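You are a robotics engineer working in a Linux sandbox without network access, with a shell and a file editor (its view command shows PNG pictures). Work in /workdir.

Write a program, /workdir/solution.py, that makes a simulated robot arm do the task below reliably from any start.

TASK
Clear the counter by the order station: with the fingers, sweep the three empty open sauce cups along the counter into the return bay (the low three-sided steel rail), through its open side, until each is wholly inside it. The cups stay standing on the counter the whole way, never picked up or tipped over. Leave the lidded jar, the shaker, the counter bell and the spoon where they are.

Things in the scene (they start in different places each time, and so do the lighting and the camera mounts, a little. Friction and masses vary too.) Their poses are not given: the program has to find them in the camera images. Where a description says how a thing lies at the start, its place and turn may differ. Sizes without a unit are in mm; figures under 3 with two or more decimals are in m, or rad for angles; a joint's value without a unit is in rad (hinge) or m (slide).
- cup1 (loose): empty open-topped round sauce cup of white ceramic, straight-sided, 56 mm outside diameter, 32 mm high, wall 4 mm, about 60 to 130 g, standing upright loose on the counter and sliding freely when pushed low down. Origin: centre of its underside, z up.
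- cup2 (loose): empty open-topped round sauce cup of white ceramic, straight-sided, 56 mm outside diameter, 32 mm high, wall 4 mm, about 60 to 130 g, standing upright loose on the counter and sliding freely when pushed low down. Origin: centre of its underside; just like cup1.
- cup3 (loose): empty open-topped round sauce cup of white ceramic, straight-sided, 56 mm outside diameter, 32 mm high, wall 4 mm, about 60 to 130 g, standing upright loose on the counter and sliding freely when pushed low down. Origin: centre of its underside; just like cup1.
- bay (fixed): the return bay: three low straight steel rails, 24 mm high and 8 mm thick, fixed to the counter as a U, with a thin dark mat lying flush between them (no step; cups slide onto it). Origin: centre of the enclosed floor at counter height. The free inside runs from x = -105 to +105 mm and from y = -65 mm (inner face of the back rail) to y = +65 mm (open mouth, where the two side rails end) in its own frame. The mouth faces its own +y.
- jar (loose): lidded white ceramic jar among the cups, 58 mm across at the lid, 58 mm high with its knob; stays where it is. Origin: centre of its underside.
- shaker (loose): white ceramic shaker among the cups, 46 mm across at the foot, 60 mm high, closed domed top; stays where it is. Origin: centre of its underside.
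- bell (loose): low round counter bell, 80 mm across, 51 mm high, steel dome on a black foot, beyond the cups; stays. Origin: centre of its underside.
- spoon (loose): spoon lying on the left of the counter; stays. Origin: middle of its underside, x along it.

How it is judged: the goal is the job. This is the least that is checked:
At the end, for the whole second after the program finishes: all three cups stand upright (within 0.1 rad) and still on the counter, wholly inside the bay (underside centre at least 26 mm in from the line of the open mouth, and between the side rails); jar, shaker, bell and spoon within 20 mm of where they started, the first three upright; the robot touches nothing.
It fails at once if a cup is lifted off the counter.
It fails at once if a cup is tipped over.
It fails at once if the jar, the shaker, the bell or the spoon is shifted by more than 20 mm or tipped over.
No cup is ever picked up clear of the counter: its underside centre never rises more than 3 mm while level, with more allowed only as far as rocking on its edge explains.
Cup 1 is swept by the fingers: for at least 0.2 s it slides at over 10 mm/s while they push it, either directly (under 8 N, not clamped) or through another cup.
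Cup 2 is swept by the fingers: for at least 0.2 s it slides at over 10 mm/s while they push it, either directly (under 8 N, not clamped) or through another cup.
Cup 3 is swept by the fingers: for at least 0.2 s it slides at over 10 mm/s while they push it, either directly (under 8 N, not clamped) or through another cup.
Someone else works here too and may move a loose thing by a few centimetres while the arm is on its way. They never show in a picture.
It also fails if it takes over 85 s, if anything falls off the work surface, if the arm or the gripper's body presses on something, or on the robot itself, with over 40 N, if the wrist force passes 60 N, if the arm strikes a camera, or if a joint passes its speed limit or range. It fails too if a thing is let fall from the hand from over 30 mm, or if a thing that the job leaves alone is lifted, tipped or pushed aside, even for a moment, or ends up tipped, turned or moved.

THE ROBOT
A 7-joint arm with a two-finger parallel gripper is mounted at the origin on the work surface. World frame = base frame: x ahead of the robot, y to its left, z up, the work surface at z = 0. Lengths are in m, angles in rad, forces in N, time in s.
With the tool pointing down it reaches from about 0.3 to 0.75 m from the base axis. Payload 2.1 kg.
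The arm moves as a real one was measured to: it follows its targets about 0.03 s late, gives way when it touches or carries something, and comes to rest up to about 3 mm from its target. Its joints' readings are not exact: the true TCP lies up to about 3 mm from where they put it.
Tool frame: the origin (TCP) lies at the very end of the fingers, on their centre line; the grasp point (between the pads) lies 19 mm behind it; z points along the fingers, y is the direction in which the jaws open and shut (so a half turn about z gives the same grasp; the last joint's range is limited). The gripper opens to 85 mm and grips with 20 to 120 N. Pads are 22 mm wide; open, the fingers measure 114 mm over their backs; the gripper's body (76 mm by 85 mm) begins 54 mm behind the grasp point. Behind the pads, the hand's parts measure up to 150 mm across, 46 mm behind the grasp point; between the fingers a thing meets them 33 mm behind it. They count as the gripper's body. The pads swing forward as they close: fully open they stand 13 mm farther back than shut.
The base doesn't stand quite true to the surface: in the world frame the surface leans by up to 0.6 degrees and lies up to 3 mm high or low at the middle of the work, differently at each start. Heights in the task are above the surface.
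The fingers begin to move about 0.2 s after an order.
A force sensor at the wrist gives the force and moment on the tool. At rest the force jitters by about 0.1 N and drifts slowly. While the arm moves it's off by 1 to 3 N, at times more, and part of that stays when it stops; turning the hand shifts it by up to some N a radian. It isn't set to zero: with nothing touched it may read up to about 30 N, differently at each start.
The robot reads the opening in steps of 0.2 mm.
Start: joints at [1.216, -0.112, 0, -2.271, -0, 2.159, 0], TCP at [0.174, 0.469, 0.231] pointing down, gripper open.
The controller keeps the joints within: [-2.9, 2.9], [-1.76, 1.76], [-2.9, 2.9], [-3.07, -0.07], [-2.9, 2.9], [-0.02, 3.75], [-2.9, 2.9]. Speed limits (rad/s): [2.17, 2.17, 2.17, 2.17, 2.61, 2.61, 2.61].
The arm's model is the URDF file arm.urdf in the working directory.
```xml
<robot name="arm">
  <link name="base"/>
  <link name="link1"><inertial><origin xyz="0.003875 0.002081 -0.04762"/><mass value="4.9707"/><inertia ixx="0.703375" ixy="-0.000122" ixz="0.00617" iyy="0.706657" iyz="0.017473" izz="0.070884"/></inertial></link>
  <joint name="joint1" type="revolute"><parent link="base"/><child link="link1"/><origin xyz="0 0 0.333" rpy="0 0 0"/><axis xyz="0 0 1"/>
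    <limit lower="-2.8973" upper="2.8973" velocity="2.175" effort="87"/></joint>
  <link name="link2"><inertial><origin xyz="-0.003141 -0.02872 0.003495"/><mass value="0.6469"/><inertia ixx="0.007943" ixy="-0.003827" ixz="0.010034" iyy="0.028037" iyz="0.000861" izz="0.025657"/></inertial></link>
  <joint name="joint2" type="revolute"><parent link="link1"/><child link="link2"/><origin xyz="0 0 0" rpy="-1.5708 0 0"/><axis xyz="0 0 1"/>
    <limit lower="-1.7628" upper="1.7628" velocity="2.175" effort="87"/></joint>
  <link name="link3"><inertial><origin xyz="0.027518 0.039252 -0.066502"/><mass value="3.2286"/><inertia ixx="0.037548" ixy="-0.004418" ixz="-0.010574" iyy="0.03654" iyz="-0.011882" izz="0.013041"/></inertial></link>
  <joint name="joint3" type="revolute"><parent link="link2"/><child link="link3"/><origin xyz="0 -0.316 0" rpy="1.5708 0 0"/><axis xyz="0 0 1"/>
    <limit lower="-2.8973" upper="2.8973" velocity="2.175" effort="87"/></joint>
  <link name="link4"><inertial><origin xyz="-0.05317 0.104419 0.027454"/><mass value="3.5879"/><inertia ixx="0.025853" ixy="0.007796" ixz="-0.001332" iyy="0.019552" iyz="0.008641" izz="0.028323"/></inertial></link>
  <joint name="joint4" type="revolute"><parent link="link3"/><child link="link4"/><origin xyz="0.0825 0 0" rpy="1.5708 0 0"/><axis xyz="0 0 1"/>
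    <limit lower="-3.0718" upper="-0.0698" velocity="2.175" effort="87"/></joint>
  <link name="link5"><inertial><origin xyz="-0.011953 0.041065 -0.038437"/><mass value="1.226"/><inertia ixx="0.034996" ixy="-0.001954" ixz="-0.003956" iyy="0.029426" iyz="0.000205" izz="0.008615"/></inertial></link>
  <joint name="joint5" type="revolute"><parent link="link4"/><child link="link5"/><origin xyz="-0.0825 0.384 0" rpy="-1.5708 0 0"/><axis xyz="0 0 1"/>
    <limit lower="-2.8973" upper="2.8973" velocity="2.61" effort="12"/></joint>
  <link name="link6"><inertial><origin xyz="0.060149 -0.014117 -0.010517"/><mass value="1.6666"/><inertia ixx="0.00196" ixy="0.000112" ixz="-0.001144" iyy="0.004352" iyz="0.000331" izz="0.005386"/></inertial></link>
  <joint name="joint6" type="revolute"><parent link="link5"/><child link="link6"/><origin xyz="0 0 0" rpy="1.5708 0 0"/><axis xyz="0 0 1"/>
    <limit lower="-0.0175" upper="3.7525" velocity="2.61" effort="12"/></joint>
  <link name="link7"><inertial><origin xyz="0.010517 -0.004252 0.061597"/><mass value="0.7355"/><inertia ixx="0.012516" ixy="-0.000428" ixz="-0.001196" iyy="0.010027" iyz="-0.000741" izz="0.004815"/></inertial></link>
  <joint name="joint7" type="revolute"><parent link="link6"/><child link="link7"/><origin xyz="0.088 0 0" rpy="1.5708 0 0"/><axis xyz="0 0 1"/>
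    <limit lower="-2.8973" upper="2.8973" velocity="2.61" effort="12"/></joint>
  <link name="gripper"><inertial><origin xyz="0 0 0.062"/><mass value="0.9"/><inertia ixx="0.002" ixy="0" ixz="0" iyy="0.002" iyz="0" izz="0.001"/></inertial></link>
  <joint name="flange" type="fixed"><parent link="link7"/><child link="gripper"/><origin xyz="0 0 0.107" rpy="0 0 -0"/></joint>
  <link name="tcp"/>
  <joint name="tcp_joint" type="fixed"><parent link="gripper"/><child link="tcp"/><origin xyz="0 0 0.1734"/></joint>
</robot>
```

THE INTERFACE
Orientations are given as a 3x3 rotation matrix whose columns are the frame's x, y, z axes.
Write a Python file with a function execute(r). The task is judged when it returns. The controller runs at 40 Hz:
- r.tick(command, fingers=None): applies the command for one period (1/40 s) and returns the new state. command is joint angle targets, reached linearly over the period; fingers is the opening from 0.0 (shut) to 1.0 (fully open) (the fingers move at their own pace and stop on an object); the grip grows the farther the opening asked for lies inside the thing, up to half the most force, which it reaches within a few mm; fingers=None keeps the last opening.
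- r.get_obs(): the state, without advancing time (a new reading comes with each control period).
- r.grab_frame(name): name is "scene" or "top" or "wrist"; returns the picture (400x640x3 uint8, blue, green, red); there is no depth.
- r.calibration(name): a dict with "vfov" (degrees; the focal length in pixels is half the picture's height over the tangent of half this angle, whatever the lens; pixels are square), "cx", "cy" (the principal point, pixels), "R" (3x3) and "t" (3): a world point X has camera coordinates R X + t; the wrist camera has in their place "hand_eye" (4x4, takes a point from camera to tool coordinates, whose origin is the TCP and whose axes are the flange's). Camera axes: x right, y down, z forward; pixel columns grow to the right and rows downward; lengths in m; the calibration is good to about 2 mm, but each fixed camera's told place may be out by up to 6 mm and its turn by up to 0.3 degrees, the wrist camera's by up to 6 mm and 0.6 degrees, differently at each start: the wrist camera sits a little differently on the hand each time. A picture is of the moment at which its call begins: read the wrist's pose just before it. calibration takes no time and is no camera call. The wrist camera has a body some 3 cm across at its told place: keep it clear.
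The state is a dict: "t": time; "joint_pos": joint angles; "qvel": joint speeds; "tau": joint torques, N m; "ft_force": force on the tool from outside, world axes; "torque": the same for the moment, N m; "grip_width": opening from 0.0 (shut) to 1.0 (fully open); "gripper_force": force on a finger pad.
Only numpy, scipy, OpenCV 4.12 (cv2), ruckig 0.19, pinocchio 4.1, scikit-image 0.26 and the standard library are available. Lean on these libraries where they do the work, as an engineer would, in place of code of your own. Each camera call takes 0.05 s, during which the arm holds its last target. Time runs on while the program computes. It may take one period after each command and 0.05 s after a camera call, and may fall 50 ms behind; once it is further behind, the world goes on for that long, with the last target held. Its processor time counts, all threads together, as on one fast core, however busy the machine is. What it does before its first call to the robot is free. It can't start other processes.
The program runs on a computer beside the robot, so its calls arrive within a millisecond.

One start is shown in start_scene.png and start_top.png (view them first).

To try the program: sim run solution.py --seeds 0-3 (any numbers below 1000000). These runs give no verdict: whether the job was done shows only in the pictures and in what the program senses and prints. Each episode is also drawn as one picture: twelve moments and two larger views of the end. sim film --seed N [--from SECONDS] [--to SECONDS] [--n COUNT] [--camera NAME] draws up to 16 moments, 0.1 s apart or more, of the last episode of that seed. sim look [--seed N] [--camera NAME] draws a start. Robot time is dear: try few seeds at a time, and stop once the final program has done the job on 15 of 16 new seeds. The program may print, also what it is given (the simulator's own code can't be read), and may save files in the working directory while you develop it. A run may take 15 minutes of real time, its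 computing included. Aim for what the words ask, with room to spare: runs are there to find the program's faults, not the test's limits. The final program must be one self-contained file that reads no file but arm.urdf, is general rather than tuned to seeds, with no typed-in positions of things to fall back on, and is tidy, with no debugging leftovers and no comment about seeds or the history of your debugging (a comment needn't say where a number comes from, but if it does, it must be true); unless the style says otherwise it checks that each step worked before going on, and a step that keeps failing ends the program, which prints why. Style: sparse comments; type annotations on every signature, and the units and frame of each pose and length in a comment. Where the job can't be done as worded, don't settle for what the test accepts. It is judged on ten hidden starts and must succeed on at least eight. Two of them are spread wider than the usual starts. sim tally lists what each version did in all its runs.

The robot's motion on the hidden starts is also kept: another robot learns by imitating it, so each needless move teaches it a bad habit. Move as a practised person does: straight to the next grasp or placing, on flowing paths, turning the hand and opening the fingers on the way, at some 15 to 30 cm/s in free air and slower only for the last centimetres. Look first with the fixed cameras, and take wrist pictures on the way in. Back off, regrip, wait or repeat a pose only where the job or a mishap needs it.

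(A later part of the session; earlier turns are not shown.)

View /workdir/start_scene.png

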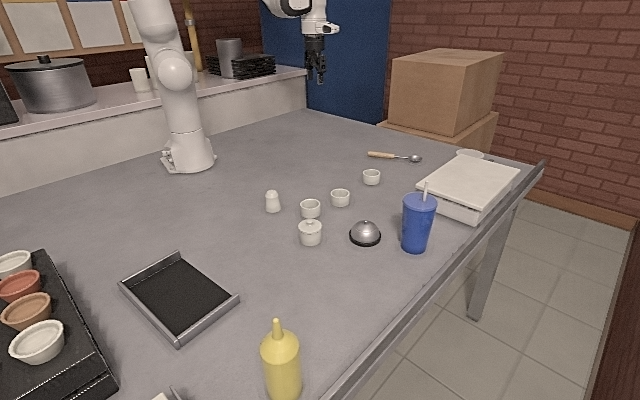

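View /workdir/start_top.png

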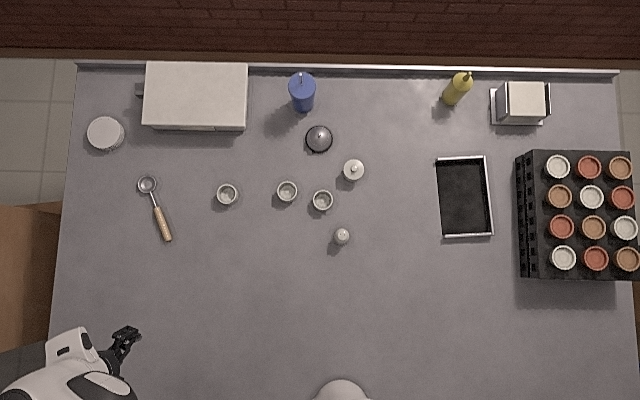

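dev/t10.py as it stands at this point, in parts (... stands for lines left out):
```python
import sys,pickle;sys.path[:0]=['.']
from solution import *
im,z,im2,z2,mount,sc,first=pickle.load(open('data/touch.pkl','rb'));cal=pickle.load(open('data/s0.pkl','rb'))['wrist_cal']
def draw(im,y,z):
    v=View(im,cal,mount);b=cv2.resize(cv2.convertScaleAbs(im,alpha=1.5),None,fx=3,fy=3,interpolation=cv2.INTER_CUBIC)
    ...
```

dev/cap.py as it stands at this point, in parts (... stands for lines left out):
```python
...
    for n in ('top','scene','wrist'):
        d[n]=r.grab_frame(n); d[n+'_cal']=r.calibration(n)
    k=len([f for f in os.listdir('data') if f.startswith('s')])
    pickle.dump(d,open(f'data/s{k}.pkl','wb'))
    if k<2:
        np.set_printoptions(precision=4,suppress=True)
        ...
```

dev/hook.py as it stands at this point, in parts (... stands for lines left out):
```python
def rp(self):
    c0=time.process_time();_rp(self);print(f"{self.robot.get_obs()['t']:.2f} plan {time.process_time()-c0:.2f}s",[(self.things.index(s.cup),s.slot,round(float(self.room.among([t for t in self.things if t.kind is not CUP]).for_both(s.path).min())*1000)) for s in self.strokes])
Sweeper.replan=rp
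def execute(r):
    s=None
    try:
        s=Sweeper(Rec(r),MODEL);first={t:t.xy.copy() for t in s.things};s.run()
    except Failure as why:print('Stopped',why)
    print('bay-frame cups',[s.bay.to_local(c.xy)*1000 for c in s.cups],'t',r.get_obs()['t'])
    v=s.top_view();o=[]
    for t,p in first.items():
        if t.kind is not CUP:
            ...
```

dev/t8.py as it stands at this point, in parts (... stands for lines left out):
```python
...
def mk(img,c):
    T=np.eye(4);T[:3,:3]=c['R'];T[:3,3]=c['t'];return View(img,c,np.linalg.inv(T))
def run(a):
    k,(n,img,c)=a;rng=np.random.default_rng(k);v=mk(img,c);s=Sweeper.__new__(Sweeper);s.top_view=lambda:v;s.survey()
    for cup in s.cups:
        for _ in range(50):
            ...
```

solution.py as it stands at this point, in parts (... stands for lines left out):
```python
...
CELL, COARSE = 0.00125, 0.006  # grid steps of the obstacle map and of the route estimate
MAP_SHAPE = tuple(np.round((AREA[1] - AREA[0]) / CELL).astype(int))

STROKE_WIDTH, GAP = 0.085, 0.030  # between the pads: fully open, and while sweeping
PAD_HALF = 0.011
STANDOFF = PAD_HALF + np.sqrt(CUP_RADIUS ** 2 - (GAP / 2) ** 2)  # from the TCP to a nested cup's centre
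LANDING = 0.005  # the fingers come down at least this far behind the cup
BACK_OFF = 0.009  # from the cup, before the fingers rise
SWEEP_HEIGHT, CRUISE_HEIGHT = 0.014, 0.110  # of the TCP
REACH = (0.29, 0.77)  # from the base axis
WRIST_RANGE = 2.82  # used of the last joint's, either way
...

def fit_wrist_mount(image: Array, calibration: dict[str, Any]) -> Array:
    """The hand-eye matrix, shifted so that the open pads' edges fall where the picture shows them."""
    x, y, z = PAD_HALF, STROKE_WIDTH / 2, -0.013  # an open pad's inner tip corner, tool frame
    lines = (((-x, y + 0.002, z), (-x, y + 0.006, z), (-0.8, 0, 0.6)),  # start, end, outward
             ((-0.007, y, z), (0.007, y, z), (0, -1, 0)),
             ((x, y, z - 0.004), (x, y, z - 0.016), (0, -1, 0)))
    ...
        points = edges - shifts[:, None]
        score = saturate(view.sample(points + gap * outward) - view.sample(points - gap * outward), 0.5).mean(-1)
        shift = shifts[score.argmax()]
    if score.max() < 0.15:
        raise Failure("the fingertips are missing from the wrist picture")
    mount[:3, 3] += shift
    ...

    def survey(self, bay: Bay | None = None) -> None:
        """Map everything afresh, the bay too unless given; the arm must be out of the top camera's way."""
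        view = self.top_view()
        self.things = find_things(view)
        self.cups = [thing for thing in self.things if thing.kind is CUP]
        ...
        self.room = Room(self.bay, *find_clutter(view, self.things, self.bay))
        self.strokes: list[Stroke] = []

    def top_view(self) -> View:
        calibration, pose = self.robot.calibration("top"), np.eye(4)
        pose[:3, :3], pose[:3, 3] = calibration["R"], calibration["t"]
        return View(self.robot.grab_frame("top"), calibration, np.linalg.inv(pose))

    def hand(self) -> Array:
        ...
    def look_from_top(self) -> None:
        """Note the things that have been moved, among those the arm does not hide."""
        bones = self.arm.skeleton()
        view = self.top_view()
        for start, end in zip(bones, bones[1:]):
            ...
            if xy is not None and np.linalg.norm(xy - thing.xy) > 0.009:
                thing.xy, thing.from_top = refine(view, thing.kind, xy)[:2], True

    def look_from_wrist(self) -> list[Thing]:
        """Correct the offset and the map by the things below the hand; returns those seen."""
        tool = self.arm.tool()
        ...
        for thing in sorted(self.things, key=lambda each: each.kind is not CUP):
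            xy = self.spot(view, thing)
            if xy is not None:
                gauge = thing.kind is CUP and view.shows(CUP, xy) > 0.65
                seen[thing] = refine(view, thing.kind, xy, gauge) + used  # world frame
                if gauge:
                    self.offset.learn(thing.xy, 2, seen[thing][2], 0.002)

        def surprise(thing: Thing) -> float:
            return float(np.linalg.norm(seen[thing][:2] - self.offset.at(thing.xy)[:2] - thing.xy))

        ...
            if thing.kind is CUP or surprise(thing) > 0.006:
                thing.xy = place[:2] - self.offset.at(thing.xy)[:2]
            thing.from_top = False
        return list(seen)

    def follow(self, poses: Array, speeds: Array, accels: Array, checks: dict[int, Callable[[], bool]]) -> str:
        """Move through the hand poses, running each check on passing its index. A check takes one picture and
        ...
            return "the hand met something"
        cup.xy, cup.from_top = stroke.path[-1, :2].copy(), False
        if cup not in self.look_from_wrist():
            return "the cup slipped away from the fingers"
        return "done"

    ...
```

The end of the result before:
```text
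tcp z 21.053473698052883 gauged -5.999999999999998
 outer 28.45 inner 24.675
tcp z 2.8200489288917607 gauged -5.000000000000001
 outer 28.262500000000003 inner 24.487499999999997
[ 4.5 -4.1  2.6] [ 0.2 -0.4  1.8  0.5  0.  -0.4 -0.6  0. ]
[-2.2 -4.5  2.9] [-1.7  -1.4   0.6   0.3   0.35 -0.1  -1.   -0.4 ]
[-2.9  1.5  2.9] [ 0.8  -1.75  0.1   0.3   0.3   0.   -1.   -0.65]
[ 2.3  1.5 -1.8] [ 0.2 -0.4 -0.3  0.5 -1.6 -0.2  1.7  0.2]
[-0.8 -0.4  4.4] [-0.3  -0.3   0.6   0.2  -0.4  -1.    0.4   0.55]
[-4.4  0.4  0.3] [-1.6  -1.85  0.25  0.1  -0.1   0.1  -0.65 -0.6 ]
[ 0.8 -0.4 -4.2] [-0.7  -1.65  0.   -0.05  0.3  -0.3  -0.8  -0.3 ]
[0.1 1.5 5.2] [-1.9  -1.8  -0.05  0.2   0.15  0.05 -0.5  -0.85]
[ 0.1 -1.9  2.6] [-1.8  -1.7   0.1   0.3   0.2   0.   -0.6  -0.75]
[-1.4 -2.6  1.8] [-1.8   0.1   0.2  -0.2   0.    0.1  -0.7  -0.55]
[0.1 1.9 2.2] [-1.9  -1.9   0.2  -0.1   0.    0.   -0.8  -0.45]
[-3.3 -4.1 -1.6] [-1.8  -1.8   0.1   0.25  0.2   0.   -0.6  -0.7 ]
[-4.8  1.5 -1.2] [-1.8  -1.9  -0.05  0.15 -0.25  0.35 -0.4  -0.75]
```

```bash
cd /workdir; python3 - <<'E'
s=open('solution.py').read()
a=s.index("    lines = (((-x, y + 0.002");b=s.index("    if score.max() < 0.15:")
s=s[:a]+'''    lines = (((-x, y + 0.001, z), (-x, y + 0.005, z), (-0.9, 0, 0.4)),  # start, end, outward
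             ((-0.008, y, z), (0.006, y, z), (0, -1, 0)))
    edges, outward = np.hstack([np.array([np.linspace(start, end, 12), [normal] * 12]) * (1, side, 1)
                                for start, end, normal in lines for side in (1, -1)])
    mount = np.array(calibration["hand_eye"], float)
    view, shift = View(image, calibration, mount), np.zeros(3)
    sight = ([-x, 0, z] - mount[:3, 3]) / np.linalg.norm([-x, 0, z] - mount[:3, 3])
    axes = np.array([np.cross([0, 1, 0], sight), [0, 1, 0], 2.5 * sight])  # distance shows less than a side shift
    for step, reach, gap in ((0.001, 9, 0.001), (0.0004, 4, 0.0005), (0.00015, 4, 0.0003)):
        shifts = shift + lattice(np.full(3, -reach * step), (2 * reach + 1,) * 3, step).reshape(-1, 3) @ axes
        shifts = shifts[np.abs(shifts).max(1) < 0.011]
        points = edges - shifts[:, None]
        score = saturate(view.sample(points + gap * outward) - view.sample(points - gap * outward), 1.5).mean(-1)
        shift = shifts[score.argmax()]
'''+s[b:]
s=s.replace("    if score.max() < 0.15:","    if score.max() < 0.08:")
open('solution.py','w').write(s)
open('dev/sdbg.py','w').write(s.replace("    if score.max() < 0.08:","    global B;B=score.max()\n    if 0:"))
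E
cat > dev/t12.py <<'E'
import sys,pickle,glob;sys.path[:0]=['.','dev']
import sdbg as S
from sdbg import *
np.set_printoptions(precision=1,suppress=True,linewidth=200)
im,z,im2,z2,mount,sc,first=pickle.load(open('data/touch.pkl','rb'));cal=pickle.load(open('data/s0.pkl','rb'))['wrist_cal'];data=MODEL.createData()
def gauge(I,T,m):
    v=View(cv2.blur(I,(3,3)),cal,T@m);c=(T@[-.04,0,0,1])[:2];return refine(v,CUP,match(v,CUP,c+[[-.03],[.03]],[],1,.0008)[0][0],True)
print('touch116',gauge(im,z,fit_wrist_mount(first,cal))[2]*1000)
A=[];ims=[];Z=[]
for f in sorted(glob.glob('data/log_*.pkl')):
    L=pickle.load(open(f,'rb'));I=L['shots'][0][2];m=fit_wrist_mount(I,cal);o=[];zs=[]
    for k,_ in L['looks']:
        n,t,J,q=L['shots'][k];pin.framesForwardKinematics(MODEL,data,np.array(q));T=data.oMf[MODEL.getFrameId('tcp')].homogeneous.copy()
        if T[2,3]<.055:
            p=gauge(J,T,m);zs.append(p[2]*1000)
            if T[2,3]<.02:o.append((np.linalg.inv(T)@np.r_[p,1])[:2]*1000)
    print(f,'nested',np.median(o,0),'z',np.array(zs));Z.append(np.mean(zs))
print(np.mean(Z))
for I in [first]+[pickle.load(open(f'data/s{k}.pkl','rb'))['wrist'] for k in range(12)]+[pickle.load(open(f,'rb'))['shots'][0][2] for f in('data/log_85301.pkl','data/log_106787.pkl')]:
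    m=fit_wrist_mount(I,cal);A.append(np.r_[(m-cal['hand_eye'])[:3,3]*1000,S.B*100]);v=View(I,cal,m);b=cv2.resize(I,None,fx=5,fy=5,interpolation=cv2.INTER_CUBIC);cr=[]
    for s in(1,-1):
        P=np.round(v.project(np.array([[-.011,.0485*s,-.013],[-.011,.0425*s,-.013],[.011,.0425*s,-.013]]))*5+2).astype(np.int32);cv2.polylines(b,[P],False,(0,255,0),1);cr.append(b[P[1,1]-40:P[1,1]+220,P[1,0]-90:P[1,0]+90])
    ims.append(np.hstack(cr))
print(np.array(A).T,np.mean(A,0));cv2.imwrite('m.png',np.vstack([np.hstack(ims[i:i+5]) for i in(0,5,10)]))
E
python3 dev/t12.py
```

View /workdir/m.png

```text
touch116 -2.0000000000000018
data/log_106787.pkl nested [-35.5  -0.4] z [-5. -3. -5. -2. -5. -2.]
data/log_109418.pkl nested [-35.9  -0.6] z [-5. -7. -4. -5. -5. -6.]
data/log_118897.pkl nested [-35.7  -0.8] z [-2.  1. -3.  0. -2.  2.]
data/log_128896.pkl nested [-35.4  -0.8] z [-1. -2. -2. -3. -2. -1.]
data/log_67080.pkl nested [-35.1   0.2] z [-3. -1. -4. -2. -3. -1.]
data/log_70429.pkl nested [-36.  -1.] z [-6. -6. -9. -8. -6. -6.]
data/log_78026.pkl nested [-35.7  -0.1] z [-1. -2. -1. -1.  0. -1.]
data/log_85301.pkl nested [-35.3   0.2] z [-6. -4. -5. -4. -4. -3. -5. -3.]
data/log_90279.pkl nested [-35.9  -0.3] z [-1.  1. -1.  2. -2.  1.]
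-2.87962962962963
[[ 2.5 -4.7 -5.7  1.7 -1.7 -6.8 -1.3 -2.3 -2.4 -3.8 -2.5 -5.9 -7.1 -3.4 -6.7]
 [-3.6 -4.4  1.4  1.1 -0.3  0.4 -0.3  1.3 -2.1 -2.4  2.  -4.3  1.4 -0.3 -1.1]
 [-0.8  1.7  2.4 -2.1  3.7  0.2 -3.8  5.1  2.3  1.9  2.  -1.9 -1.2 -1.2  3.6]
 [43.2 39.1 39.8 40.4 44.2 40.6 28.2 35.3 38.5 43.7 35.1 44.8 35.5 35.1 47.1]] [-3.3 -0.7  0.8 39.4]
```

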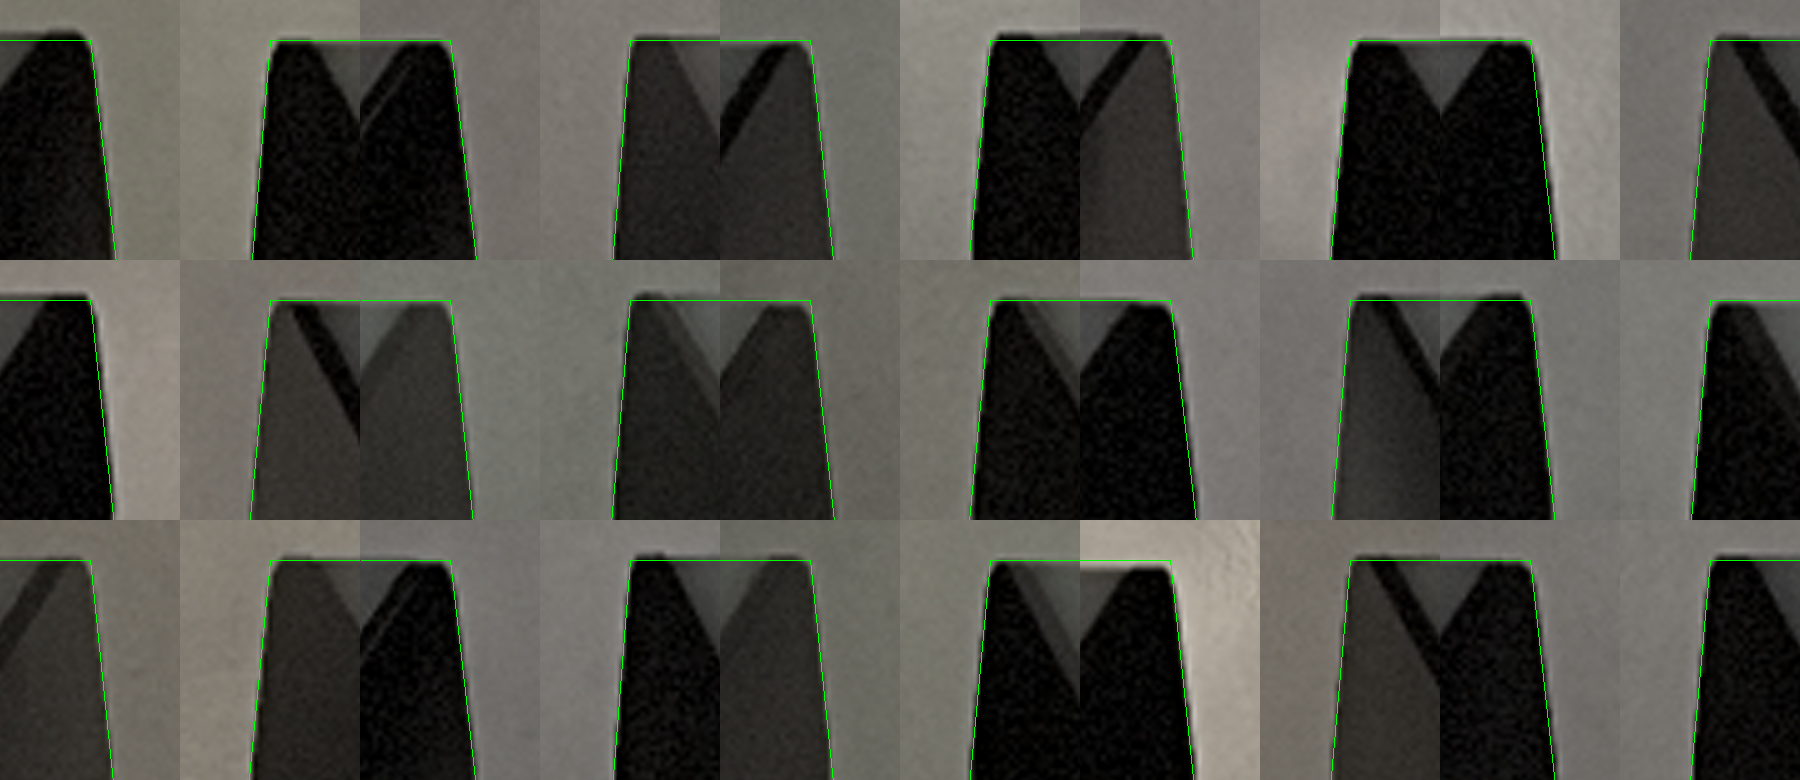

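```bash
cd /workdir; python3 - <<'E'
s=open('solution.py').read()
def rep(a,b):
    global s
    assert s.count(a)==1,(a,s.count(a));s=s.replace(a,b)
rep("    x, y, z = PAD_HALF, STROKE_WIDTH / 2, -0.013  # an open pad's inner tip corner, tool frame\n",
"    # An open pad's inner tip corner, tool frame; z is calibrated against touching the counter.\n    x, y, z = PAD_HALF, FULL_GAP / 2, -0.0165\n")
s=s.replace("STROKE_WIDTH","FULL_GAP").replace("max(1) < 0.011]","max(1) < 0.013]").replace("CRUISE_HEIGHT = 0.014","CRUISE_HEIGHT = 0.013")
rep('''        view = self.top_view()
        self.things = find''','''        self.side, view = self.fixed_view("scene"), self.fixed_view("top")
        self.things = find''')
rep('''    def top_view(self) -> View:
        calibration, pose = self.robot.calibration("top"), np.eye(4)''','''    def fixed_view(self, name: str) -> View:
        calibration, pose = self.robot.calibration(name), np.eye(4)''')
rep('View(self.robot.grab_frame("top"), cal','View(self.robot.grab_frame(name), cal')
rep("view = self.top_view()",'view = self.fixed_view("top")')
rep('''    def look_from_wrist(self)''','''    def shift_from_side(self, thing: Thing) -> Array | None:
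        """How far the thing has been moved since the survey, if the scene camera can tell."""
        places = []
        for view in (self.side, self.fixed_view("scene")):
            xy = self.spot(view, thing)
            if xy is None:
                return None
            places.append(refine(view, thing.kind, xy)[:2])
        return places[1] - places[0]

    def look_from_wrist(self)''')
a=s.index("        def surprise(thing");b=s.index("        return list(seen)")
s=s[:a]+'''        self.reconcile(seen)
        return list(seen)

    def reconcile(self, seen: dict[Thing, Array]) -> None:
        """Put the differences between the map and the places seen (world frame) down to the offset or to moves."""
        def miss(thing: Thing) -> Array:
            return seen[thing][:2] - self.offset.at(thing.xy)[:2] - thing.xy

        witnesses = sorted((thing for thing in seen if thing.from_top), key=lambda each: np.linalg.norm(miss(each)))
        for thing in witnesses:
            noise, doubt = 0.0012 if thing.kind is CUP else 0.002, self.offset.doubt(thing.xy)
            unmoved = np.linalg.norm(miss(thing)) < 3 * np.hypot(doubt, noise)
            if doubt > 0.003 and np.linalg.norm(miss(thing)) > 0.008:
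                # While the offset is unknown, a large one looks just like a move: get a second opinion.
                if any(np.linalg.norm(miss(other) - miss(thing)) < 0.004 for other in witnesses if other is not thing):
                    unmoved = True
                elif thing is witnesses[0] and (shift := self.shift_from_side(thing)) is not None:
                    thing.xy, noise = thing.xy + shift, noise + 0.05 * np.linalg.norm(shift)
                    unmoved = np.linalg.norm(miss(thing)) < 0.020
            if unmoved:
                for axis in (0, 1):
                    self.offset.learn(thing.xy, axis, seen[thing][axis] - thing.xy[axis], noise)
        for thing in seen:
            if thing.kind is CUP or np.linalg.norm(miss(thing)) > 0.006:
                thing.xy = thing.xy + miss(thing)
            thing.from_top = False
'''+s[b+len("        return list(seen)\n"):]
rep("view.shows(CUP, xy) > 0.65\n                seen[thing] = refine(view, thing.kind, xy, gauge) + used  # world frame\n                if gauge:\n                    self.offset.learn(thing.xy, 2, seen[thing][2], 0.002)\n\n","view.shows(CUP, xy) > 0.65\n                seen[thing] = refine(view, thing.kind, xy, gauge) + used  # world frame\n                if gauge:\n                    self.offset.learn(thing.xy, 2, seen[thing][2], 0.002)\n")
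open('solution.py','w').write(s)
s=open('dev/hook.py').read().replace("s.top_view()","s.fixed_view('top')")
s=s.replace("def execute(r):","""_ss=Sweeper.shift_from_side
def ss(self,t):
    d=_ss(self,t);print('  side says',None if d is None else d*1000);return d
Sweeper.shift_from_side=ss
def execute(r):""")
open('dev/hook.py','w').write(s)
E
sed -i 's/s.top_view=lambda:v/s.fixed_view=lambda n:v/' dev/t8.py
cat > dev/fault.py <<'E'

# fault: pretend the second cup is lost at the end of its stroke, and make the normal slots look unusable once
_sw=Sweeper.sweep;N=[0]
def sw(self,st):
    o=_sw(self,st);N[0]+=1
    return "the cup slipped away from the fingers" if N[0]==2 else o
Sweeper.sweep=sw
_plan=plan
def plan(room,cups,goals,tight):
    return [] if N[0]==2 and tight==TIGHT else _plan(room,cups,goals,tight)
E
cat solution.py dev/hook.py dev/fault.py > dev/dbg3.py; sim run dev/dbg3.py --seeds 116
```

```bash
cd /workdir; sed -n '/^# -* planning/,$p' solution.py; awk 'length>120{print FILENAME": "FNR" "length}' solution.py
```

```text
seed 116: ran (25.37 s, 0.39 s of it while the program computed)
  peaks (forces smoothed over 0.04 s; joint_speed as a share of its limit): {'wrist_N': 3.6, 'joint_speed': 0.58}
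  printed:
    0.31 plan 0.46s [(2, 2, 8), (3, 0, 14), (4, 1, 17)]
      side says None
    2.41 W z=90 57ms off[0.  0.  0.8] cup2[  4.7 -12.4]
    Replanning: things had been moved.
    2.51 plan 0.09s [(2, 2, 8), (3, 0, 14), (4, 1, 17)]
    3.13 W z=48 28ms off[0.  0.  0.4] cup2[-1.2  1.7]
    7.33 W z=13 27ms off[0.  0.  0.8] cup2[-0.7 -1.9]
    Replanning: the cup slipped away from the fingers.
    11.57 plan 0.24s [(2, -1, 16), (3, -3, 15)]
      side says None
    13.79 W z=92 29ms off[0.  0.  0.6] cup2[  3.6 -12.8]
    Replanning: things had been moved.
    13.99 plan 0.20s [(2, 1, 38), (3, 0, 10)]
    14.74 W z=49 16ms off[0.  0.  0.4] cup2[-0.4  1.7]
      side says [-0.4  0. ]
    16.49 W z=13 38ms off[  3.8 -11.3   1.4] cup2[ 0.  -1.9] cup4[  3.8 -12.5]
    18.82 W z=88 15ms off[ 2.4 -9.5  1.2] cup3[-1.4  1.2]
    19.17 W z=49 25ms off[ 2.4 -9.4  1.4] cup3[-0.2 -0.8]
    22.87 W z=15 20ms off[  3.5 -11.    1.9] cup2[ 1.1 -0.7] cup3[-1.7 -0.9]
    23.87 W z=112 57ms off[  3.5 -11.    2.2] cup2[-1.2 -0. ] cup3[0.3 0.4] cup4[ 0.1 -0.5]
    All three cups are in the bay.
    bay-frame cups [array([-4.3,  8.2]), array([-70.1,   4. ]), array([60.7,  8.7])] t 23.9167
    left-alone shift: ['bell 0.0mm', 'jar 0.0mm', 'shaker 0.4mm']
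    data/log_118897.pkl
seed 116 drawn, picture: /workdir/pics/film_26_116.png
1 run
```

```text
# ---------------------------------------------------------------- planning

STEP = 0.010  # of a cup's path in the search
# Per step: (turn of the hand, drift of the cup off the heading) that keep the cup between the fingers.
MOVES = np.radians([(0, 0)] + [(side * turn, side * drift) for side in (1, -1) for turn, drift in
                               ((3.5, 0), (10, 0), (0, 14), (3, 14), (5, -14), (13, -14))])
HEADINGS = np.arange(-2.4 * np.pi, 0.4 * np.pi, np.radians(4))
FRESH_START = 0.4  # cost of lifting the hand and setting it down again, as a length of path
PUSHED, SET_DOWN, LIFTED = range(3)
# Discs (ahead of the TCP, to its left, radius) that cover the hand as seen from above.
FINGERTIPS = np.array([(0, 0.019, 0.012), (0, -0.019, 0.012)])
UPPER_HAND = np.array([(0, 0.03, 0.036), (0, -0.03, 0.036), (0.076, 0, 0.025)])  # knuckles and camera


@dataclass
class Stroke:
    cup: Thing
    slot: int
    path: Array  # cup poses


def heading_at_rest(x: Array, y: Array) -> Array:
    """The heading with the TCP at (x, y) and the last joint at zero."""
    return np.arctan2(y, x) - np.pi


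def crowding(room: Array) -> Array:
    return 55 * np.clip(1 - room / ROOMY, 0, 1) ** 5


def coarse(xy: Array) -> tuple[Array, ...]:
    return tuple(np.round((xy - AREA[0]) / COARSE).astype(int).T)


class Room:
    """Clearance of a cup and of the hand from the rails, the clutter and a list of round things."""

    def __init__(self, bay: Bay, spoon: Array, bulky: Array) -> None:
        self.bay = bay
        self.things: list[Thing] = []
        low = spoon | bulky
        for side, runs in (((1, 0), (0, 1)), ((-1, 0), (0, 1)), ((0, -1), (1, 0))):
            rail = (BAY_HALF + RAIL_WIDTH / 2) * side + SQUARE * np.where(runs, BAY_HALF, RAIL_WIDTH / 2)
            cv2.fillConvexPoly(low, pixel(bay.to_map(rail)), 1)
        self.low, self.high = (CELL * cv2.distanceTransform(1 - mask, cv2.DIST_L2, 5) for mask in (low, bulky))

    def among(self, things: list[Thing]) -> Room:
        room = copy.copy(self)
        room.things = things
        return room

    @staticmethod
    def read(layer: Array, x: Array, y: Array) -> Array:
        i, j = ((x - AREA[0, 0]) / CELL + 0.5).astype(int), ((y - AREA[0, 1]) / CELL + 0.5).astype(int)
        return layer.take(i * MAP_SHAPE[1] + j, mode="clip")

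    def for_discs(self, layer: Array, discs: Array, x: Array, y: Array, c: Array, s: Array) -> Array:
        """Clearance of discs carried by a hand at (x, y), its heading having cosine c and sine s."""
        return np.minimum.reduce([self.read(layer, x + ahead * c - aside * s, y + ahead * s + aside * c) - radius
                                  for ahead, aside, radius in discs.tolist()])

    def for_cup(self, poses: Array, widen: float = 0.0) -> Array:
        """Clearance of a cup at the poses, widened by this share of what the hand has over it."""
        x, y = poses[..., 0], poses[..., 1]
        room = self.read(self.low, x, y) + CUP.slack
        for thing in self.things:
            apart = np.sqrt((x - thing.xy[0]) ** 2 + (y - thing.xy[1]) ** 2)
            excess = GAP / 2 + thing.kind.flank - CUP_RADIUS
            room = np.minimum(room, apart - thing.kind.radius + thing.kind.slack - widen * excess)
        return room - CUP_RADIUS

    def for_hand(self, poses: Array, behind: float = STANDOFF) -> Array:
        """Clearance of the lowered hand, its TCP this far behind the poses (x, y, heading)."""
        c, s = np.cos(poses[..., 2]), np.sin(poses[..., 2])
        x, y = poses[..., 0] - behind * c, poses[..., 1] - behind * s
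        reach = np.sqrt(x * x + y * y)
        room = np.minimum(reach - REACH[0], REACH[1] - reach) + TIGHT
        room = np.minimum.reduce([room, self.for_discs(self.low, FINGERTIPS, x, y, c, s),
                                  self.for_discs(self.high, UPPER_HAND, x, y, c, s)])
        for thing in self.things:
            dx, dy = thing.xy[0] - x, thing.xy[1] - y
            ahead = np.maximum(np.abs(dx * c + dy * s) - PAD_HALF - 0.001, 0)
            aside = np.maximum(np.abs(dy * c - dx * s) - GAP / 2 - thing.kind.flank, 0)
            room = np.minimum(room, np.sqrt(ahead ** 2 + aside ** 2) - thing.kind.radius + thing.kind.slack)
        return np.where(np.abs(heading_at_rest(x, y) - poses[..., 2]) < WRIST_RANGE, room, -1.0)

    def for_both(self, poses: Array) -> Array:
        return np.minimum(self.for_cup(poses), self.for_hand(poses))

    def route_costs(self, goal: Array) -> Array:
        """Rough cost of the way to the goal from each cell of the coarse grid, taking cup and hand as one disc."""
        cells = lattice(AREA[0], tuple(((AREA[1] - AREA[0]) / COARSE).astype(int) + 2), COARSE).astype(np.float32)
        room = self.for_cup(cells, 0.75)
        return MCP_Geometric(1 + crowding(np.maximum(room, -0.004))).find_costs([coarse(goal)])[0] * COARSE

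    def landing_costs(self, poses: Array, tight: float) -> Array:
        free = np.minimum(self.for_hand(poses), self.for_hand(poses, STANDOFF + LANDING))
        return np.where(free > tight, 0.03 * crowding(free), np.inf)


def search(room: Room, start: Array, goal: Array, to_go: Array, tight: float, rounds: int) -> list[Array]:
    """Batched A* from a cup's place and the hand's present heading (start) to the goal, guided by the route
    costs to_go. Returns a path of cup poses for each setting down of the hand; none if the rounds run out."""
    origin, grain = np.r_[AREA[0], -2.6 * np.pi], np.array([0.005, 0.005, np.radians(5)])
    shape = tuple(((np.r_[AREA[1], 0.6 * np.pi] - origin) / grain).astype(int))
    cheapest = np.full(np.prod(shape), np.inf, np.float32)
    lifted_at = np.zeros(to_go.shape, bool)
    cup_tight = min(tight, float(room.for_cup(start)) - 0.001)

    # A node is a row: x, y, heading, cost, parent, how it was reached.
    def landings(lifts: Array, ids: Array) -> Array:
        new = np.repeat(lifts, len(HEADINGS), 0)
        headings = np.tile(HEADINGS, len(lifts))
        new[:, 3] += 0.03 * np.abs(headings - new[:, 2])
        new[:, 2], new[:, 4], new[:, 5] = headings, np.repeat(ids, len(HEADINGS)), SET_DOWN
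        new[:, 3] += room.landing_costs(new, tight)
        return new[np.isfinite(new[:, 3])]

    def pushes(batch: Array, ids: Array) -> Array:
        new = np.repeat(batch, len(MOVES), 0)
        turn, drift = np.tile(MOVES.T, len(batch))
        new[:, :2] += STEP * unit(new[:, 2] + turn / 2 + drift)
        new[:, 2] += turn
        poses = new[:, :3].astype(np.float32)
        for_cup, for_hand = room.for_cup(poses), room.for_hand(poses)
        new[:, 3] += STEP * (1 + 25 * turn ** 2 + 8 * drift ** 2 + crowding(np.minimum(for_cup, for_hand)))
        new[:, 4], new[:, 5] = np.repeat(ids, len(MOVES)), PUSHED
        return new[(for_cup > cup_tight) & (for_hand > tight)]

    def lifts_from(batch: Array, ids: Array) -> Array:
        cells, first = np.unique(np.ravel_multi_index(np.array(coarse(batch[:, :2])) // 3, to_go.shape), True)
        first = first[~lifted_at.flat[cells]]
        lifted_at.flat[cells] = True
        return np.c_[batch[first, :3], batch[first, 3] + FRESH_START, ids[first], np.full(len(first), LIFTED)]

    def novel(new: Array) -> Array:
        new = new[np.argsort(new[:, 3])]
        cells = np.ravel_multi_index(((new[:, :3] - origin) / grain).astype(int).T, shape, mode="clip")
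        cells, first = np.unique(cells, True)
        better = new[first, 3] < cheapest[cells] - 0.002
        cheapest[cells[better]] = new[first[better], 3]
        return new[first[better]]

    nodes, size = np.empty((rounds * 1500, 6)), 0
    frontier, costs, guesses = np.zeros(0, int), np.zeros(0), np.zeros(0)
    new = np.array([[*start, 0, -1, LIFTED]])
    for turn in range(rounds):
        if size + len(new) > len(nodes) or len(frontier) + len(new) == 0:
            break
        nodes[size:size + len(new)] = new
        frontier, costs = np.r_[frontier, size:size + len(new)], np.r_[costs, new[:, 3]]
        guesses = np.r_[guesses, to_go[coarse(new[:, :2])]]
        size += len(new)
        greed = 1.2 + max(turn - 60, 0) / 100
        chosen = np.argpartition(costs + greed * guesses, min(160, len(frontier) - 1))[:160]
        ids = frontier[chosen]
        frontier, costs, guesses = (np.delete(column, chosen) for column in (frontier, costs, guesses))
        batch = nodes[ids]
        pushed, lifted = batch[:, 5] == PUSHED, batch[:, 5] == LIFTED
        home = pushed & (np.abs((batch[:, :2] - goal) @ rot(room.bay.yaw)) < (0.003, 0.006)).all(1)
        if home.any():
            return [smooth(room, path) for path in trace(nodes, ids[home][batch[home, 3].argmin()])]
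        new = pushes(batch[~lifted], ids[~lifted])
        if lifted.any():
            new = np.vstack([new, landings(batch[lifted], ids[lifted])])
        new = np.vstack([novel(new), lifts_from(batch[pushed], ids[pushed])])
    return []


def trace(nodes: Array, last: int) -> list[Array]:
    chain = []
    while last >= 0:
        chain.append(nodes[last])
        last = int(nodes[last, 4])
    steps = np.array(chain[::-1])
    return [part[1:, :3] for part in np.split(steps, np.flatnonzero(steps[:, 5] == LIFTED)[1:])]


def smooth(room: Room, path: Array) -> Array:
    """Round a path of cup poses as much as its clearance allows, keeping its ends."""
    wanted = np.minimum(room.for_both(path), 0.018) * 0.85
    padded = np.pad(path, ((24, 24), (0, 0)), "reflect", reflect_type="odd")
    for width in (6, 4, 3, 2, 1.4, 0.8):
        rounded = gaussian_filter1d(padded, width, axis=0)[24:-24]
        course = np.gradient(rounded[:, :2], axis=0)
        straightness = (course * unit(rounded[:, 2])).sum(1) / np.linalg.norm(course, axis=1)
        if (room.for_both(rounded) >= wanted).all() and straightness.min() > np.cos(np.radians(16)):
            break
    along = np.linspace(0, len(path) - 1, 5 * len(path))
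    return CubicSpline(np.arange(len(path)), rounded)(along)


def plan(room: Room, cups: list[Thing], goals: dict[int, Array], tight: float) -> list[Stroke]:
    """Strokes that take the cups to the goals (by slot), or none. A cup that blocks another goes first."""
    heading = (room.bay.yaw - np.pi / 2) % (2 * np.pi) - 2 * np.pi
    deadline = time.process_time() + 10

    def price(among: Room, to_go: Array, cup: Thing) -> float:
        poses = np.c_[np.tile(cup.xy, (len(HEADINGS), 1)), HEADINGS]
        onward = to_go[coarse(cup.xy + 0.03 * unit(HEADINGS))] + 0.03 * crowding(among.for_cup(cup.xy + 0.03 * unit(HEADINGS)))
        return min(float((among.landing_costs(poses, tight) + onward + 0.03 * np.abs(HEADINGS - heading)).min()), 9.0)

    routes = {slot: room.route_costs(goal) for slot, goal in goals.items()}
    alone = {(cup, slot): price(room, routes[slot], cup) for cup in cups for slot in goals}

    def complete(left: list[Thing], free: list[int], placed: list[Thing]) -> list[Stroke]:
        options = []
        for cup, slot in itertools.product(left, free):
            others, spare = [c for c in left if c is not cup], [s for s in free if s != slot]
            among = room.among(room.things + placed + others)
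            to_go = among.route_costs(goals[slot])
            rest = min(sum(alone[pair] for pair in zip(others, slots)) for slots in itertools.permutations(spare, len(others)))
            options.append((price(among, to_go, cup) + 1.03 * rest, cup, slot, others, spare, among, to_go))
        options.sort(key=lambda option: option[0])
        untried = options.copy()
        for rounds, count in ((260, 3), (700, len(options))):
            for option in untried[:count]:
                _, cup, slot, others, spare, among, to_go = option
                if time.process_time() > deadline:
                    return []
                paths = search(among, np.r_[cup.xy, heading], goals[slot], to_go, tight, rounds)
                if paths:
                    untried = [each for each in untried if each is not option]
                    later = complete(others, spare, placed + [Thing(CUP, paths[-1][-1, :2])]) if others else []
                    if later or not others:
                        return [Stroke(cup, slot, path) for path in paths] + later
        return []

    return complete(cups, list(goals), [])


def rounded_line(corners: list[Array], cuts: list[tuple[float, float]]) -> Array:
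    """Points 2 mm apart along a line through 3D corners, each inner one cut by (before, after) with a curve."""
    t = np.linspace(0, 1, 40)[:, None]
    parts = [corners[0][None]]
    for k, cut in enumerate(cuts, 1):
        legs = corners[k - 1] - corners[k], corners[k + 1] - corners[k]
        before, after = (leg * length / max(np.linalg.norm(leg), 1e-9) for leg, length in zip(legs, cut))
        parts.append(corners[k] + (1 - t) ** 2 * before + t ** 2 * after)
    points = np.vstack([*parts, corners[-1]])
    along = run_length(points)
    even = np.linspace(0, along[-1], int(along[-1] / 0.002) + 2)
    return np.array([np.interp(even, along, column) for column in points.T]).T


def flight(room: Room, start: Array, over: Array, bend: float, ending: list[Array], cuts: list[tuple[float, float]]) -> Array:
    """Hand poses from start, up and across to the pose `over`, then through the 3D corners in ending.
    While high, the hand turns and bows away from tall clutter; bend is the curved share of a climb or descent."""
    corners, first_cuts = [start[:3]], []
    if start[2] < SWEEP_HEIGHT + 0.01:
        corners.append(start[:3] + np.r_[-BACK_OFF * unit(start[3]), 0.004])
        first_cuts.append((0.007, 0.008))
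    span = min(0.5 * np.linalg.norm(over[:2] - corners[-1][:2]), 0.12)
    if start[2] < over[2] - 0.005:
        first_cuts.append((bend * max(over[2] - corners[-1][2] - 0.008, 0), span))
        corners.append(np.r_[corners[-1][:2], over[2]])
    if ending:
        first_cuts.append((span, bend * (over[2] - ending[0][2] - cuts[0][0])))
    points = rounded_line([*corners, over[:3], *ending], first_cuts + cuts)
    high = np.flatnonzero(points[:, 2] >= min(TALLEST + 0.01, points[:, 2].max() - 0.002))
    share = ease((np.arange(len(points)) - high[0]) / max(high[-1] - high[0], 1))
    at_rest = heading_at_rest(points[:, 0], points[:, 1])
    heading = start[3] + share * (over[3] - start[3])
    heading = np.clip(heading, at_rest - WRIST_RANGE - 0.03, at_rest + WRIST_RANGE + 0.03)
    for bow in (0.0, 0.03, 0.06, 0.09):
        x = points[:, 0] - bow * 4 * share * (1 - share)
        free = room.for_discs(room.high, UPPER_HAND, x, points[:, 1], np.cos(heading), np.sin(heading))
        if free.min() > min(ROOMY, free[0] - 0.003, free[-1] - 0.003) or run_length(points)[-1] < 0.3:
            break
    return np.c_[x, points[:, 1:], heading]


def approach(room: Room, start: Array, cup: Thing, first: Array) -> Array:
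    """The most flowing flight from the hand pose start to the cup pose first that keeps clear of all things."""
    forward = unit(first[2])
    touch = np.r_[first[:2] - STANDOFF * forward, SWEEP_HEIGHT]
< truncated lines 277-333 >
... np.array([*(joint.translation for joint in self.data.oMi), tip])

    def step(self, target: Array) -> float:
        """Go to the hand pose within one period; returns the force beyond the sensor's slow drift."""
        c, s = unit(target[3])
        turn = np.array([[-c, -s, 0], [-s, c, 0], [0, 0, -1]])
        joints, free = self.joints.copy(), [0, 1, 3, 4, 5, 6]
        for _ in range(3):
            pin.framesForwardKinematics(self.model, self.data, joints)
            now = self.data.oMf[self.tcp]
            error = np.r_[target[:3] - now.translation, pin.log3(turn @ now.rotation.T)]
            jacobian = pin.computeFrameJacobian(self.model, self.data, joints, self.tcp, pin.LOCAL_WORLD_ALIGNED)
            joints[free] += np.linalg.solve(jacobian[:, free], error)
        change = joints - self.joints
        self.joints += change / max(1, np.abs(change / (0.8 * PERIOD * self.model.velocityLimit)).max())
        self.target = target
        self.state = self.robot.tick(self.joints, GAP / FULL_GAP)
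        force = self.state["ft_force"] - self.idle_force
        self.idle_force += 0.04 * force
        return float(np.linalg.norm(force))


class Sweeper:
    """Keeps the map up to date and works through the strokes."""

    def __init__(self, robot: Any, model: pin.Model) -> None:
        self.robot, self.arm, self.offset = robot, Arm(robot, model), Offset()
        self.lookout = self.arm.target.copy()
        self.mount = fit_wrist_mount(robot.grab_frame("wrist"), robot.calibration("wrist"))
        self.survey()

    def survey(self, bay: Bay | None = None) -> None:
        """Map everything afresh, the bay too unless given; the arm must be out of the top camera's way."""
        self.side, view = self.fixed_view("scene"), self.fixed_view("top")
        self.things = find_things(view)
        self.cups = [thing for thing in self.things if thing.kind is CUP]
        self.bay = bay or find_bay(view, np.array([cup.xy for cup in self.cups]))
        self.room = Room(self.bay, *find_clutter(view, self.things, self.bay))
        self.strokes: list[Stroke] = []

    def fixed_view(self, name: str) -> View:
        calibration, pose = self.robot.calibration(name), np.eye(4)
        pose[:3, :3], pose[:3, 3] = calibration["R"], calibration["t"]
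        return View(self.robot.grab_frame(name), calibration, np.linalg.inv(pose))

    def hand(self) -> Array:
        return self.arm.target - np.r_[self.offset.at(self.arm.target[:2]), 0]

    def room_for(self, cup: Thing) -> Room:
        return self.room.among([thing for thing in self.things if thing is not cup])

    def spot(self, view: View, thing: Thing) -> Array | None:
        """Roughly where the thing now is, if the picture shows it within a few centimetres of its place."""
        if view.shows(thing.kind, thing.xy) < (0.5 if thing.kind is CUP else 0.9):
            return None
        others = [other for other in self.things if other is not thing]
        for reach, step, least in ((0.016, 0.0008, thing.kind.least), (0.066, 0.0013, thing.kind.least * 1.2)):
            xy, score = match(view, thing.kind, thing.xy + [[-reach], [reach]], others, step=step)[0]
            if score > least and np.abs(xy - thing.xy).max() < reach - 2 * step:
                return xy
        return None

    def look_from_top(self) -> None:
        """Note the things that have been moved, among those the arm does not hide."""
        bones = self.arm.skeleton()
        view = self.fixed_view("top")
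        for start, end in zip(bones, bones[1:]):
            width = 0.17 * view.focal / (view.eye[2] - max(start[2], end[2]))  # px
            cv2.line(view.light, *view.project(np.array([start, end])).astype(int), np.nan, int(width))
        for thing in self.things:
            xy = self.spot(view, thing)
            if xy is not None and np.linalg.norm(xy - thing.xy) > 0.009:
                thing.xy, thing.from_top = refine(view, thing.kind, xy)[:2], True

    def shift_from_side(self, thing: Thing) -> Array | None:
        """How far the thing has been moved since the survey, if the scene camera can tell."""
        places = []
        for view in (self.side, self.fixed_view("scene")):
            xy = self.spot(view, thing)
            if xy is None:
                return None
            places.append(refine(view, thing.kind, xy)[:2])
        return places[1] - places[0]

    def look_from_wrist(self) -> list[Thing]:
        """Correct the offset and the map by the things below the hand; returns those seen."""
        tool = self.arm.tool()
        used = self.offset.at(tool[:2, 3])
        tool[:3, 3] -= used
        image = cv2.blur(self.robot.grab_frame("wrist"), (3, 3))
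        view = View(image, self.robot.calibration("wrist"), tool @ self.mount)
        fingers = tool @ [-PAD_HALF, 0, min(tool[2, 3] - CUP_HEIGHT, 0), 1]  # their lowest part above the rims
        view.light[int(view.project(fingers[:3])[1]):] = np.nan
        seen = {}
        for thing in sorted(self.things, key=lambda each: each.kind is not CUP):
            xy = self.spot(view, thing)
            if xy is not None:
                gauge = thing.kind is CUP and view.shows(CUP, xy) > 0.65
                seen[thing] = refine(view, thing.kind, xy, gauge) + used  # world frame
                if gauge:
                    self.offset.learn(thing.xy, 2, seen[thing][2], 0.002)
        self.reconcile(seen)
        return list(seen)

    def reconcile(self, seen: dict[Thing, Array]) -> None:
        """Put the differences between the map and the places seen (world frame) down to the offset or to moves."""
        def miss(thing: Thing) -> Array:
            return seen[thing][:2] - self.offset.at(thing.xy)[:2] - thing.xy

        witnesses = sorted((thing for thing in seen if thing.from_top), key=lambda each: np.linalg.norm(miss(each)))
        for thing in witnesses:
            noise, doubt = 0.0012 if thing.kind is CUP else 0.002, self.offset.doubt(thing.xy)
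            unmoved = np.linalg.norm(miss(thing)) < 3 * np.hypot(doubt, noise)
            if doubt > 0.003 and np.linalg.norm(miss(thing)) > 0.008:
                # While the offset is unknown, a large one looks just like a move: get a second opinion.
                if any(np.linalg.norm(miss(other) - miss(thing)) < 0.004 for other in witnesses if other is not thing):
                    unmoved = True
                elif thing is witnesses[0] and (shift := self.shift_from_side(thing)) is not None:
                    thing.xy, noise = thing.xy + shift, noise + 0.05 * np.linalg.norm(shift)
                    unmoved = np.linalg.norm(miss(thing)) < 0.020
            if unmoved:
                for axis in (0, 1):
                    self.offset.learn(thing.xy, axis, seen[thing][axis] - thing.xy[axis], noise)
        for thing in seen:
            if thing.kind is CUP or np.linalg.norm(miss(thing)) > 0.006:
                thing.xy = thing.xy + miss(thing)
            thing.from_top = False

    def follow(self, poses: Array, speeds: Array, accels: Array, checks: dict[int, Callable[[], bool]]) -> str:
        """Move through the hand poses, running each check on passing its index. A check takes one picture and
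        may adjust the poses or refuse to go on. Returns "done", "refused" or "bumped"."""
        progress = timetable(poses, speeds, accels)
        pending = sorted(checks)
        slip, slip_tick = np.zeros(4), 0

        def target(tick: int) -> Array:
            index = progress[np.clip(tick, 0, len(progress) - 1)]
            pose = np.array([np.interp(index, np.arange(len(poses)), column) for column in poses.T])
            return pose + np.r_[self.offset.at(pose[:2]), 0] + slip * (1 - ease((tick - slip_tick) / 12))

        tick = 0
        while tick < len(progress):
            # A picture holds the target for two periods; aiming at their middle keeps the arm gliding.
            looking = bool(pending) and progress[tick] >= pending[0]
            if self.arm.step(target(tick + looking)) > BUMP_FORCE and tick > 16:
                for earlier in range(tick - 1, tick - 8, -1):
                    self.arm.step(target(earlier))
                return "bumped"
            if looking:
                if not checks[pending.pop(0)]():
                    return "refused"
                slip = np.zeros(4)
                slip, slip_tick = self.arm.target - target(tick + 1), tick + 2
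            tick += 3 if looking else 1
        return "done"

    def fly(self, goal: Array) -> None:
        poses = flight(self.room, self.hand(), goal, 0.6, [], [])
        if self.follow(poses, np.full(len(poses), AIR_SPEED), np.full(len(poses), AIR_ACCEL), {}) != "done":
            raise Failure("the hand met something on its way up")

    def rise(self) -> None:
        hand = self.hand()
        if hand[2] < CRUISE_HEIGHT - 0.01:
            self.fly(np.r_[hand[:2] - BACK_OFF * unit(hand[3]), CRUISE_HEIGHT, hand[3]])

    def adapt(self, stroke: Stroke) -> bool:
        """Bend the stroke to start where its cup now is; False if it no longer serves."""
        shift = stroke.cup.xy - stroke.path[0, :2]
        path = stroke.path.copy()
        along = run_length(path[:, :2])
        path[:, :2] += np.outer(1 - ease(along / max(min(along[-1], 0.15), 0.06)), shift)
        room = self.room_for(stroke.cup)
        if stroke.slot < 0:
            room.things = [thing for thing in room.things if not self.bay.holds(thing)]
        free = min(room.for_hand(path).min(), room.for_hand(path[0], STANDOFF + LANDING))
        if np.linalg.norm(shift) > 0.010 or free < 0.001 or room.for_cup(path).min() < min(room.for_cup(path[0]) - 0.002, 0.001):
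            return False
        stroke.path = path
        return True

    def replan(self) -> None:
        """Find a new way for the cup in hand or, failing that, for all that are not yet in the bay."""
        if self.strokes and self.strokes[0].slot >= 0 and not self.bay.holds(self.strokes[0].cup):
            cup, slot = self.strokes[0].cup, self.strokes[0].slot
            goal = self.bay.to_map([SLOTS[slot], 0])
            room = self.room_for(cup)
            paths = search(room, np.r_[cup.xy, self.hand()[3]], goal, room.route_costs(goal), TIGHT, 160)
            if paths:
                self.strokes = [Stroke(cup, slot, path) for path in paths] + [s for s in self.strokes if s.cup is not cup]
                return
        left = [cup for cup in self.cups if not self.bay.holds(cup)]
        fixed = [thing for thing in self.things if thing not in left]
        room = self.room.among(fixed)
        goals = {slot: self.bay.to_map([x, 0]) for slot, x in enumerate(SLOTS)}
        goals = {slot: goal for slot, goal in goals.items() if room.for_cup(goal) > TIGHT}
        self.strokes = plan(room, left, goals, TIGHT) if len(goals) >= len(left) else []
        if not self.strokes:
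            # Cups already in the bay may be nudged deeper: these places (negative slots) lie nearer the mouth.
            goals = {-1 - slot: self.bay.to_map([x, 0.018]) for slot, x in enumerate(SLOTS)}
            self.strokes = plan(self.room.among([thing for thing in fixed if thing.kind is not CUP]), left, goals, TIGHT / 2)
        if not self.strokes:
            raise Failure("there is no clear way to sweep the remaining cups into the bay")

    def sweep(self, stroke: Stroke) -> str:
        """Fly to the cup and push it along the stroke in one move. Returns "done" or what went wrong."""
        cup, lost = stroke.cup, []

        def hand_poses() -> Array:
            path = stroke.path
            return np.c_[path[:, :2] - STANDOFF * unit(path[:, 2]), np.full(len(path), SWEEP_HEIGHT), path[:, 2]]

        way_in = approach(self.room_for(cup), self.hand(), cup, stroke.path[0])
        touch = len(way_in) - 1
        poses = np.vstack([way_in[:-1], hand_poses()])

        def still_good() -> bool:
            if not self.adapt(stroke):
                return False
            poses[:touch] += hand_poses()[0] - poses[touch]
            poses[touch:] = hand_poses()
            return True

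        def first_check() -> bool:
            return cup not in self.look_from_wrist() or still_good()

        def close_check() -> bool:
            if cup not in self.look_from_wrist():
                lost.append(cup)
            return not lost and still_good()

        def top_check() -> bool:
            self.look_from_top()
            return still_good()

        checks = {}
        for height, check in ((0.088, first_check), (0.046, close_check), (SWEEP_HEIGHT + 0.003, top_check)):
            above = np.flatnonzero(way_in[:, 2] > height)
            if len(above):
                checks[int(above[-1])] = check
        sweeping = np.arange(len(poses)) >= touch
        speeds = np.where(sweeping, SWEEP_SPEED, AIR_SPEED)
        speeds[min(checks):touch] = np.linspace(LOOK_SPEED, TOUCH_SPEED, touch - min(checks))
        speeds[touch:touch + 2] = TOUCH_SPEED
        outcome = self.follow(poses, speeds, np.where(sweeping, SWEEP_ACCEL, AIR_ACCEL), checks)
        if outcome == "refused":
            return "the cup was not where it should be" if lost else "things had been moved"
        if outcome == "bumped":
            return "the hand met something"
        cup.xy, cup.from_top = stroke.path[-1, :2].copy(), False
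        if cup not in self.look_from_wrist():
            return "the cup slipped away from the fingers"
        return "done"

    def run(self) -> None:
        mishaps = 0
        for _ in range(14):
            if all(self.bay.holds(cup) for cup in self.cups):
                self.rise()
                self.look_from_wrist()
                if all(self.bay.holds(cup) for cup in self.cups):
                    print("All three cups are in the bay.")
                    return
            self.strokes = [stroke for stroke in self.strokes if not self.bay.holds(stroke.cup)]
            if not self.strokes or not self.adapt(self.strokes[0]):
                self.replan()
            outcome = self.sweep(self.strokes[0])
            if outcome == "done":
                self.strokes.pop(0)
                if self.strokes:
                    self.look_from_top()
                continue
            print(f"Replanning: {outcome}.")
            if outcome != "things had been moved":
                mishaps += 1
                if mishaps == 4:
                    raise Failure(f"sweeping keeps failing; the last time {outcome}")
                self.fly(self.lookout)
                self.survey(self.bay)
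        raise Failure("the cups are still not all in the bay after many strokes")


MODEL = pin.buildModelFromUrdf("arm.urdf")


def execute(r: Any) -> None:
    try:
        Sweeper(r, MODEL).run()
    except Failure as why:
        print(f"Stopped: {why}.")
solution.py: 562 127
solution.py: 574 127
solution.py: 608 126
solution.py: 871 129
solution.py: 884 122
solution.py: 895 125
```

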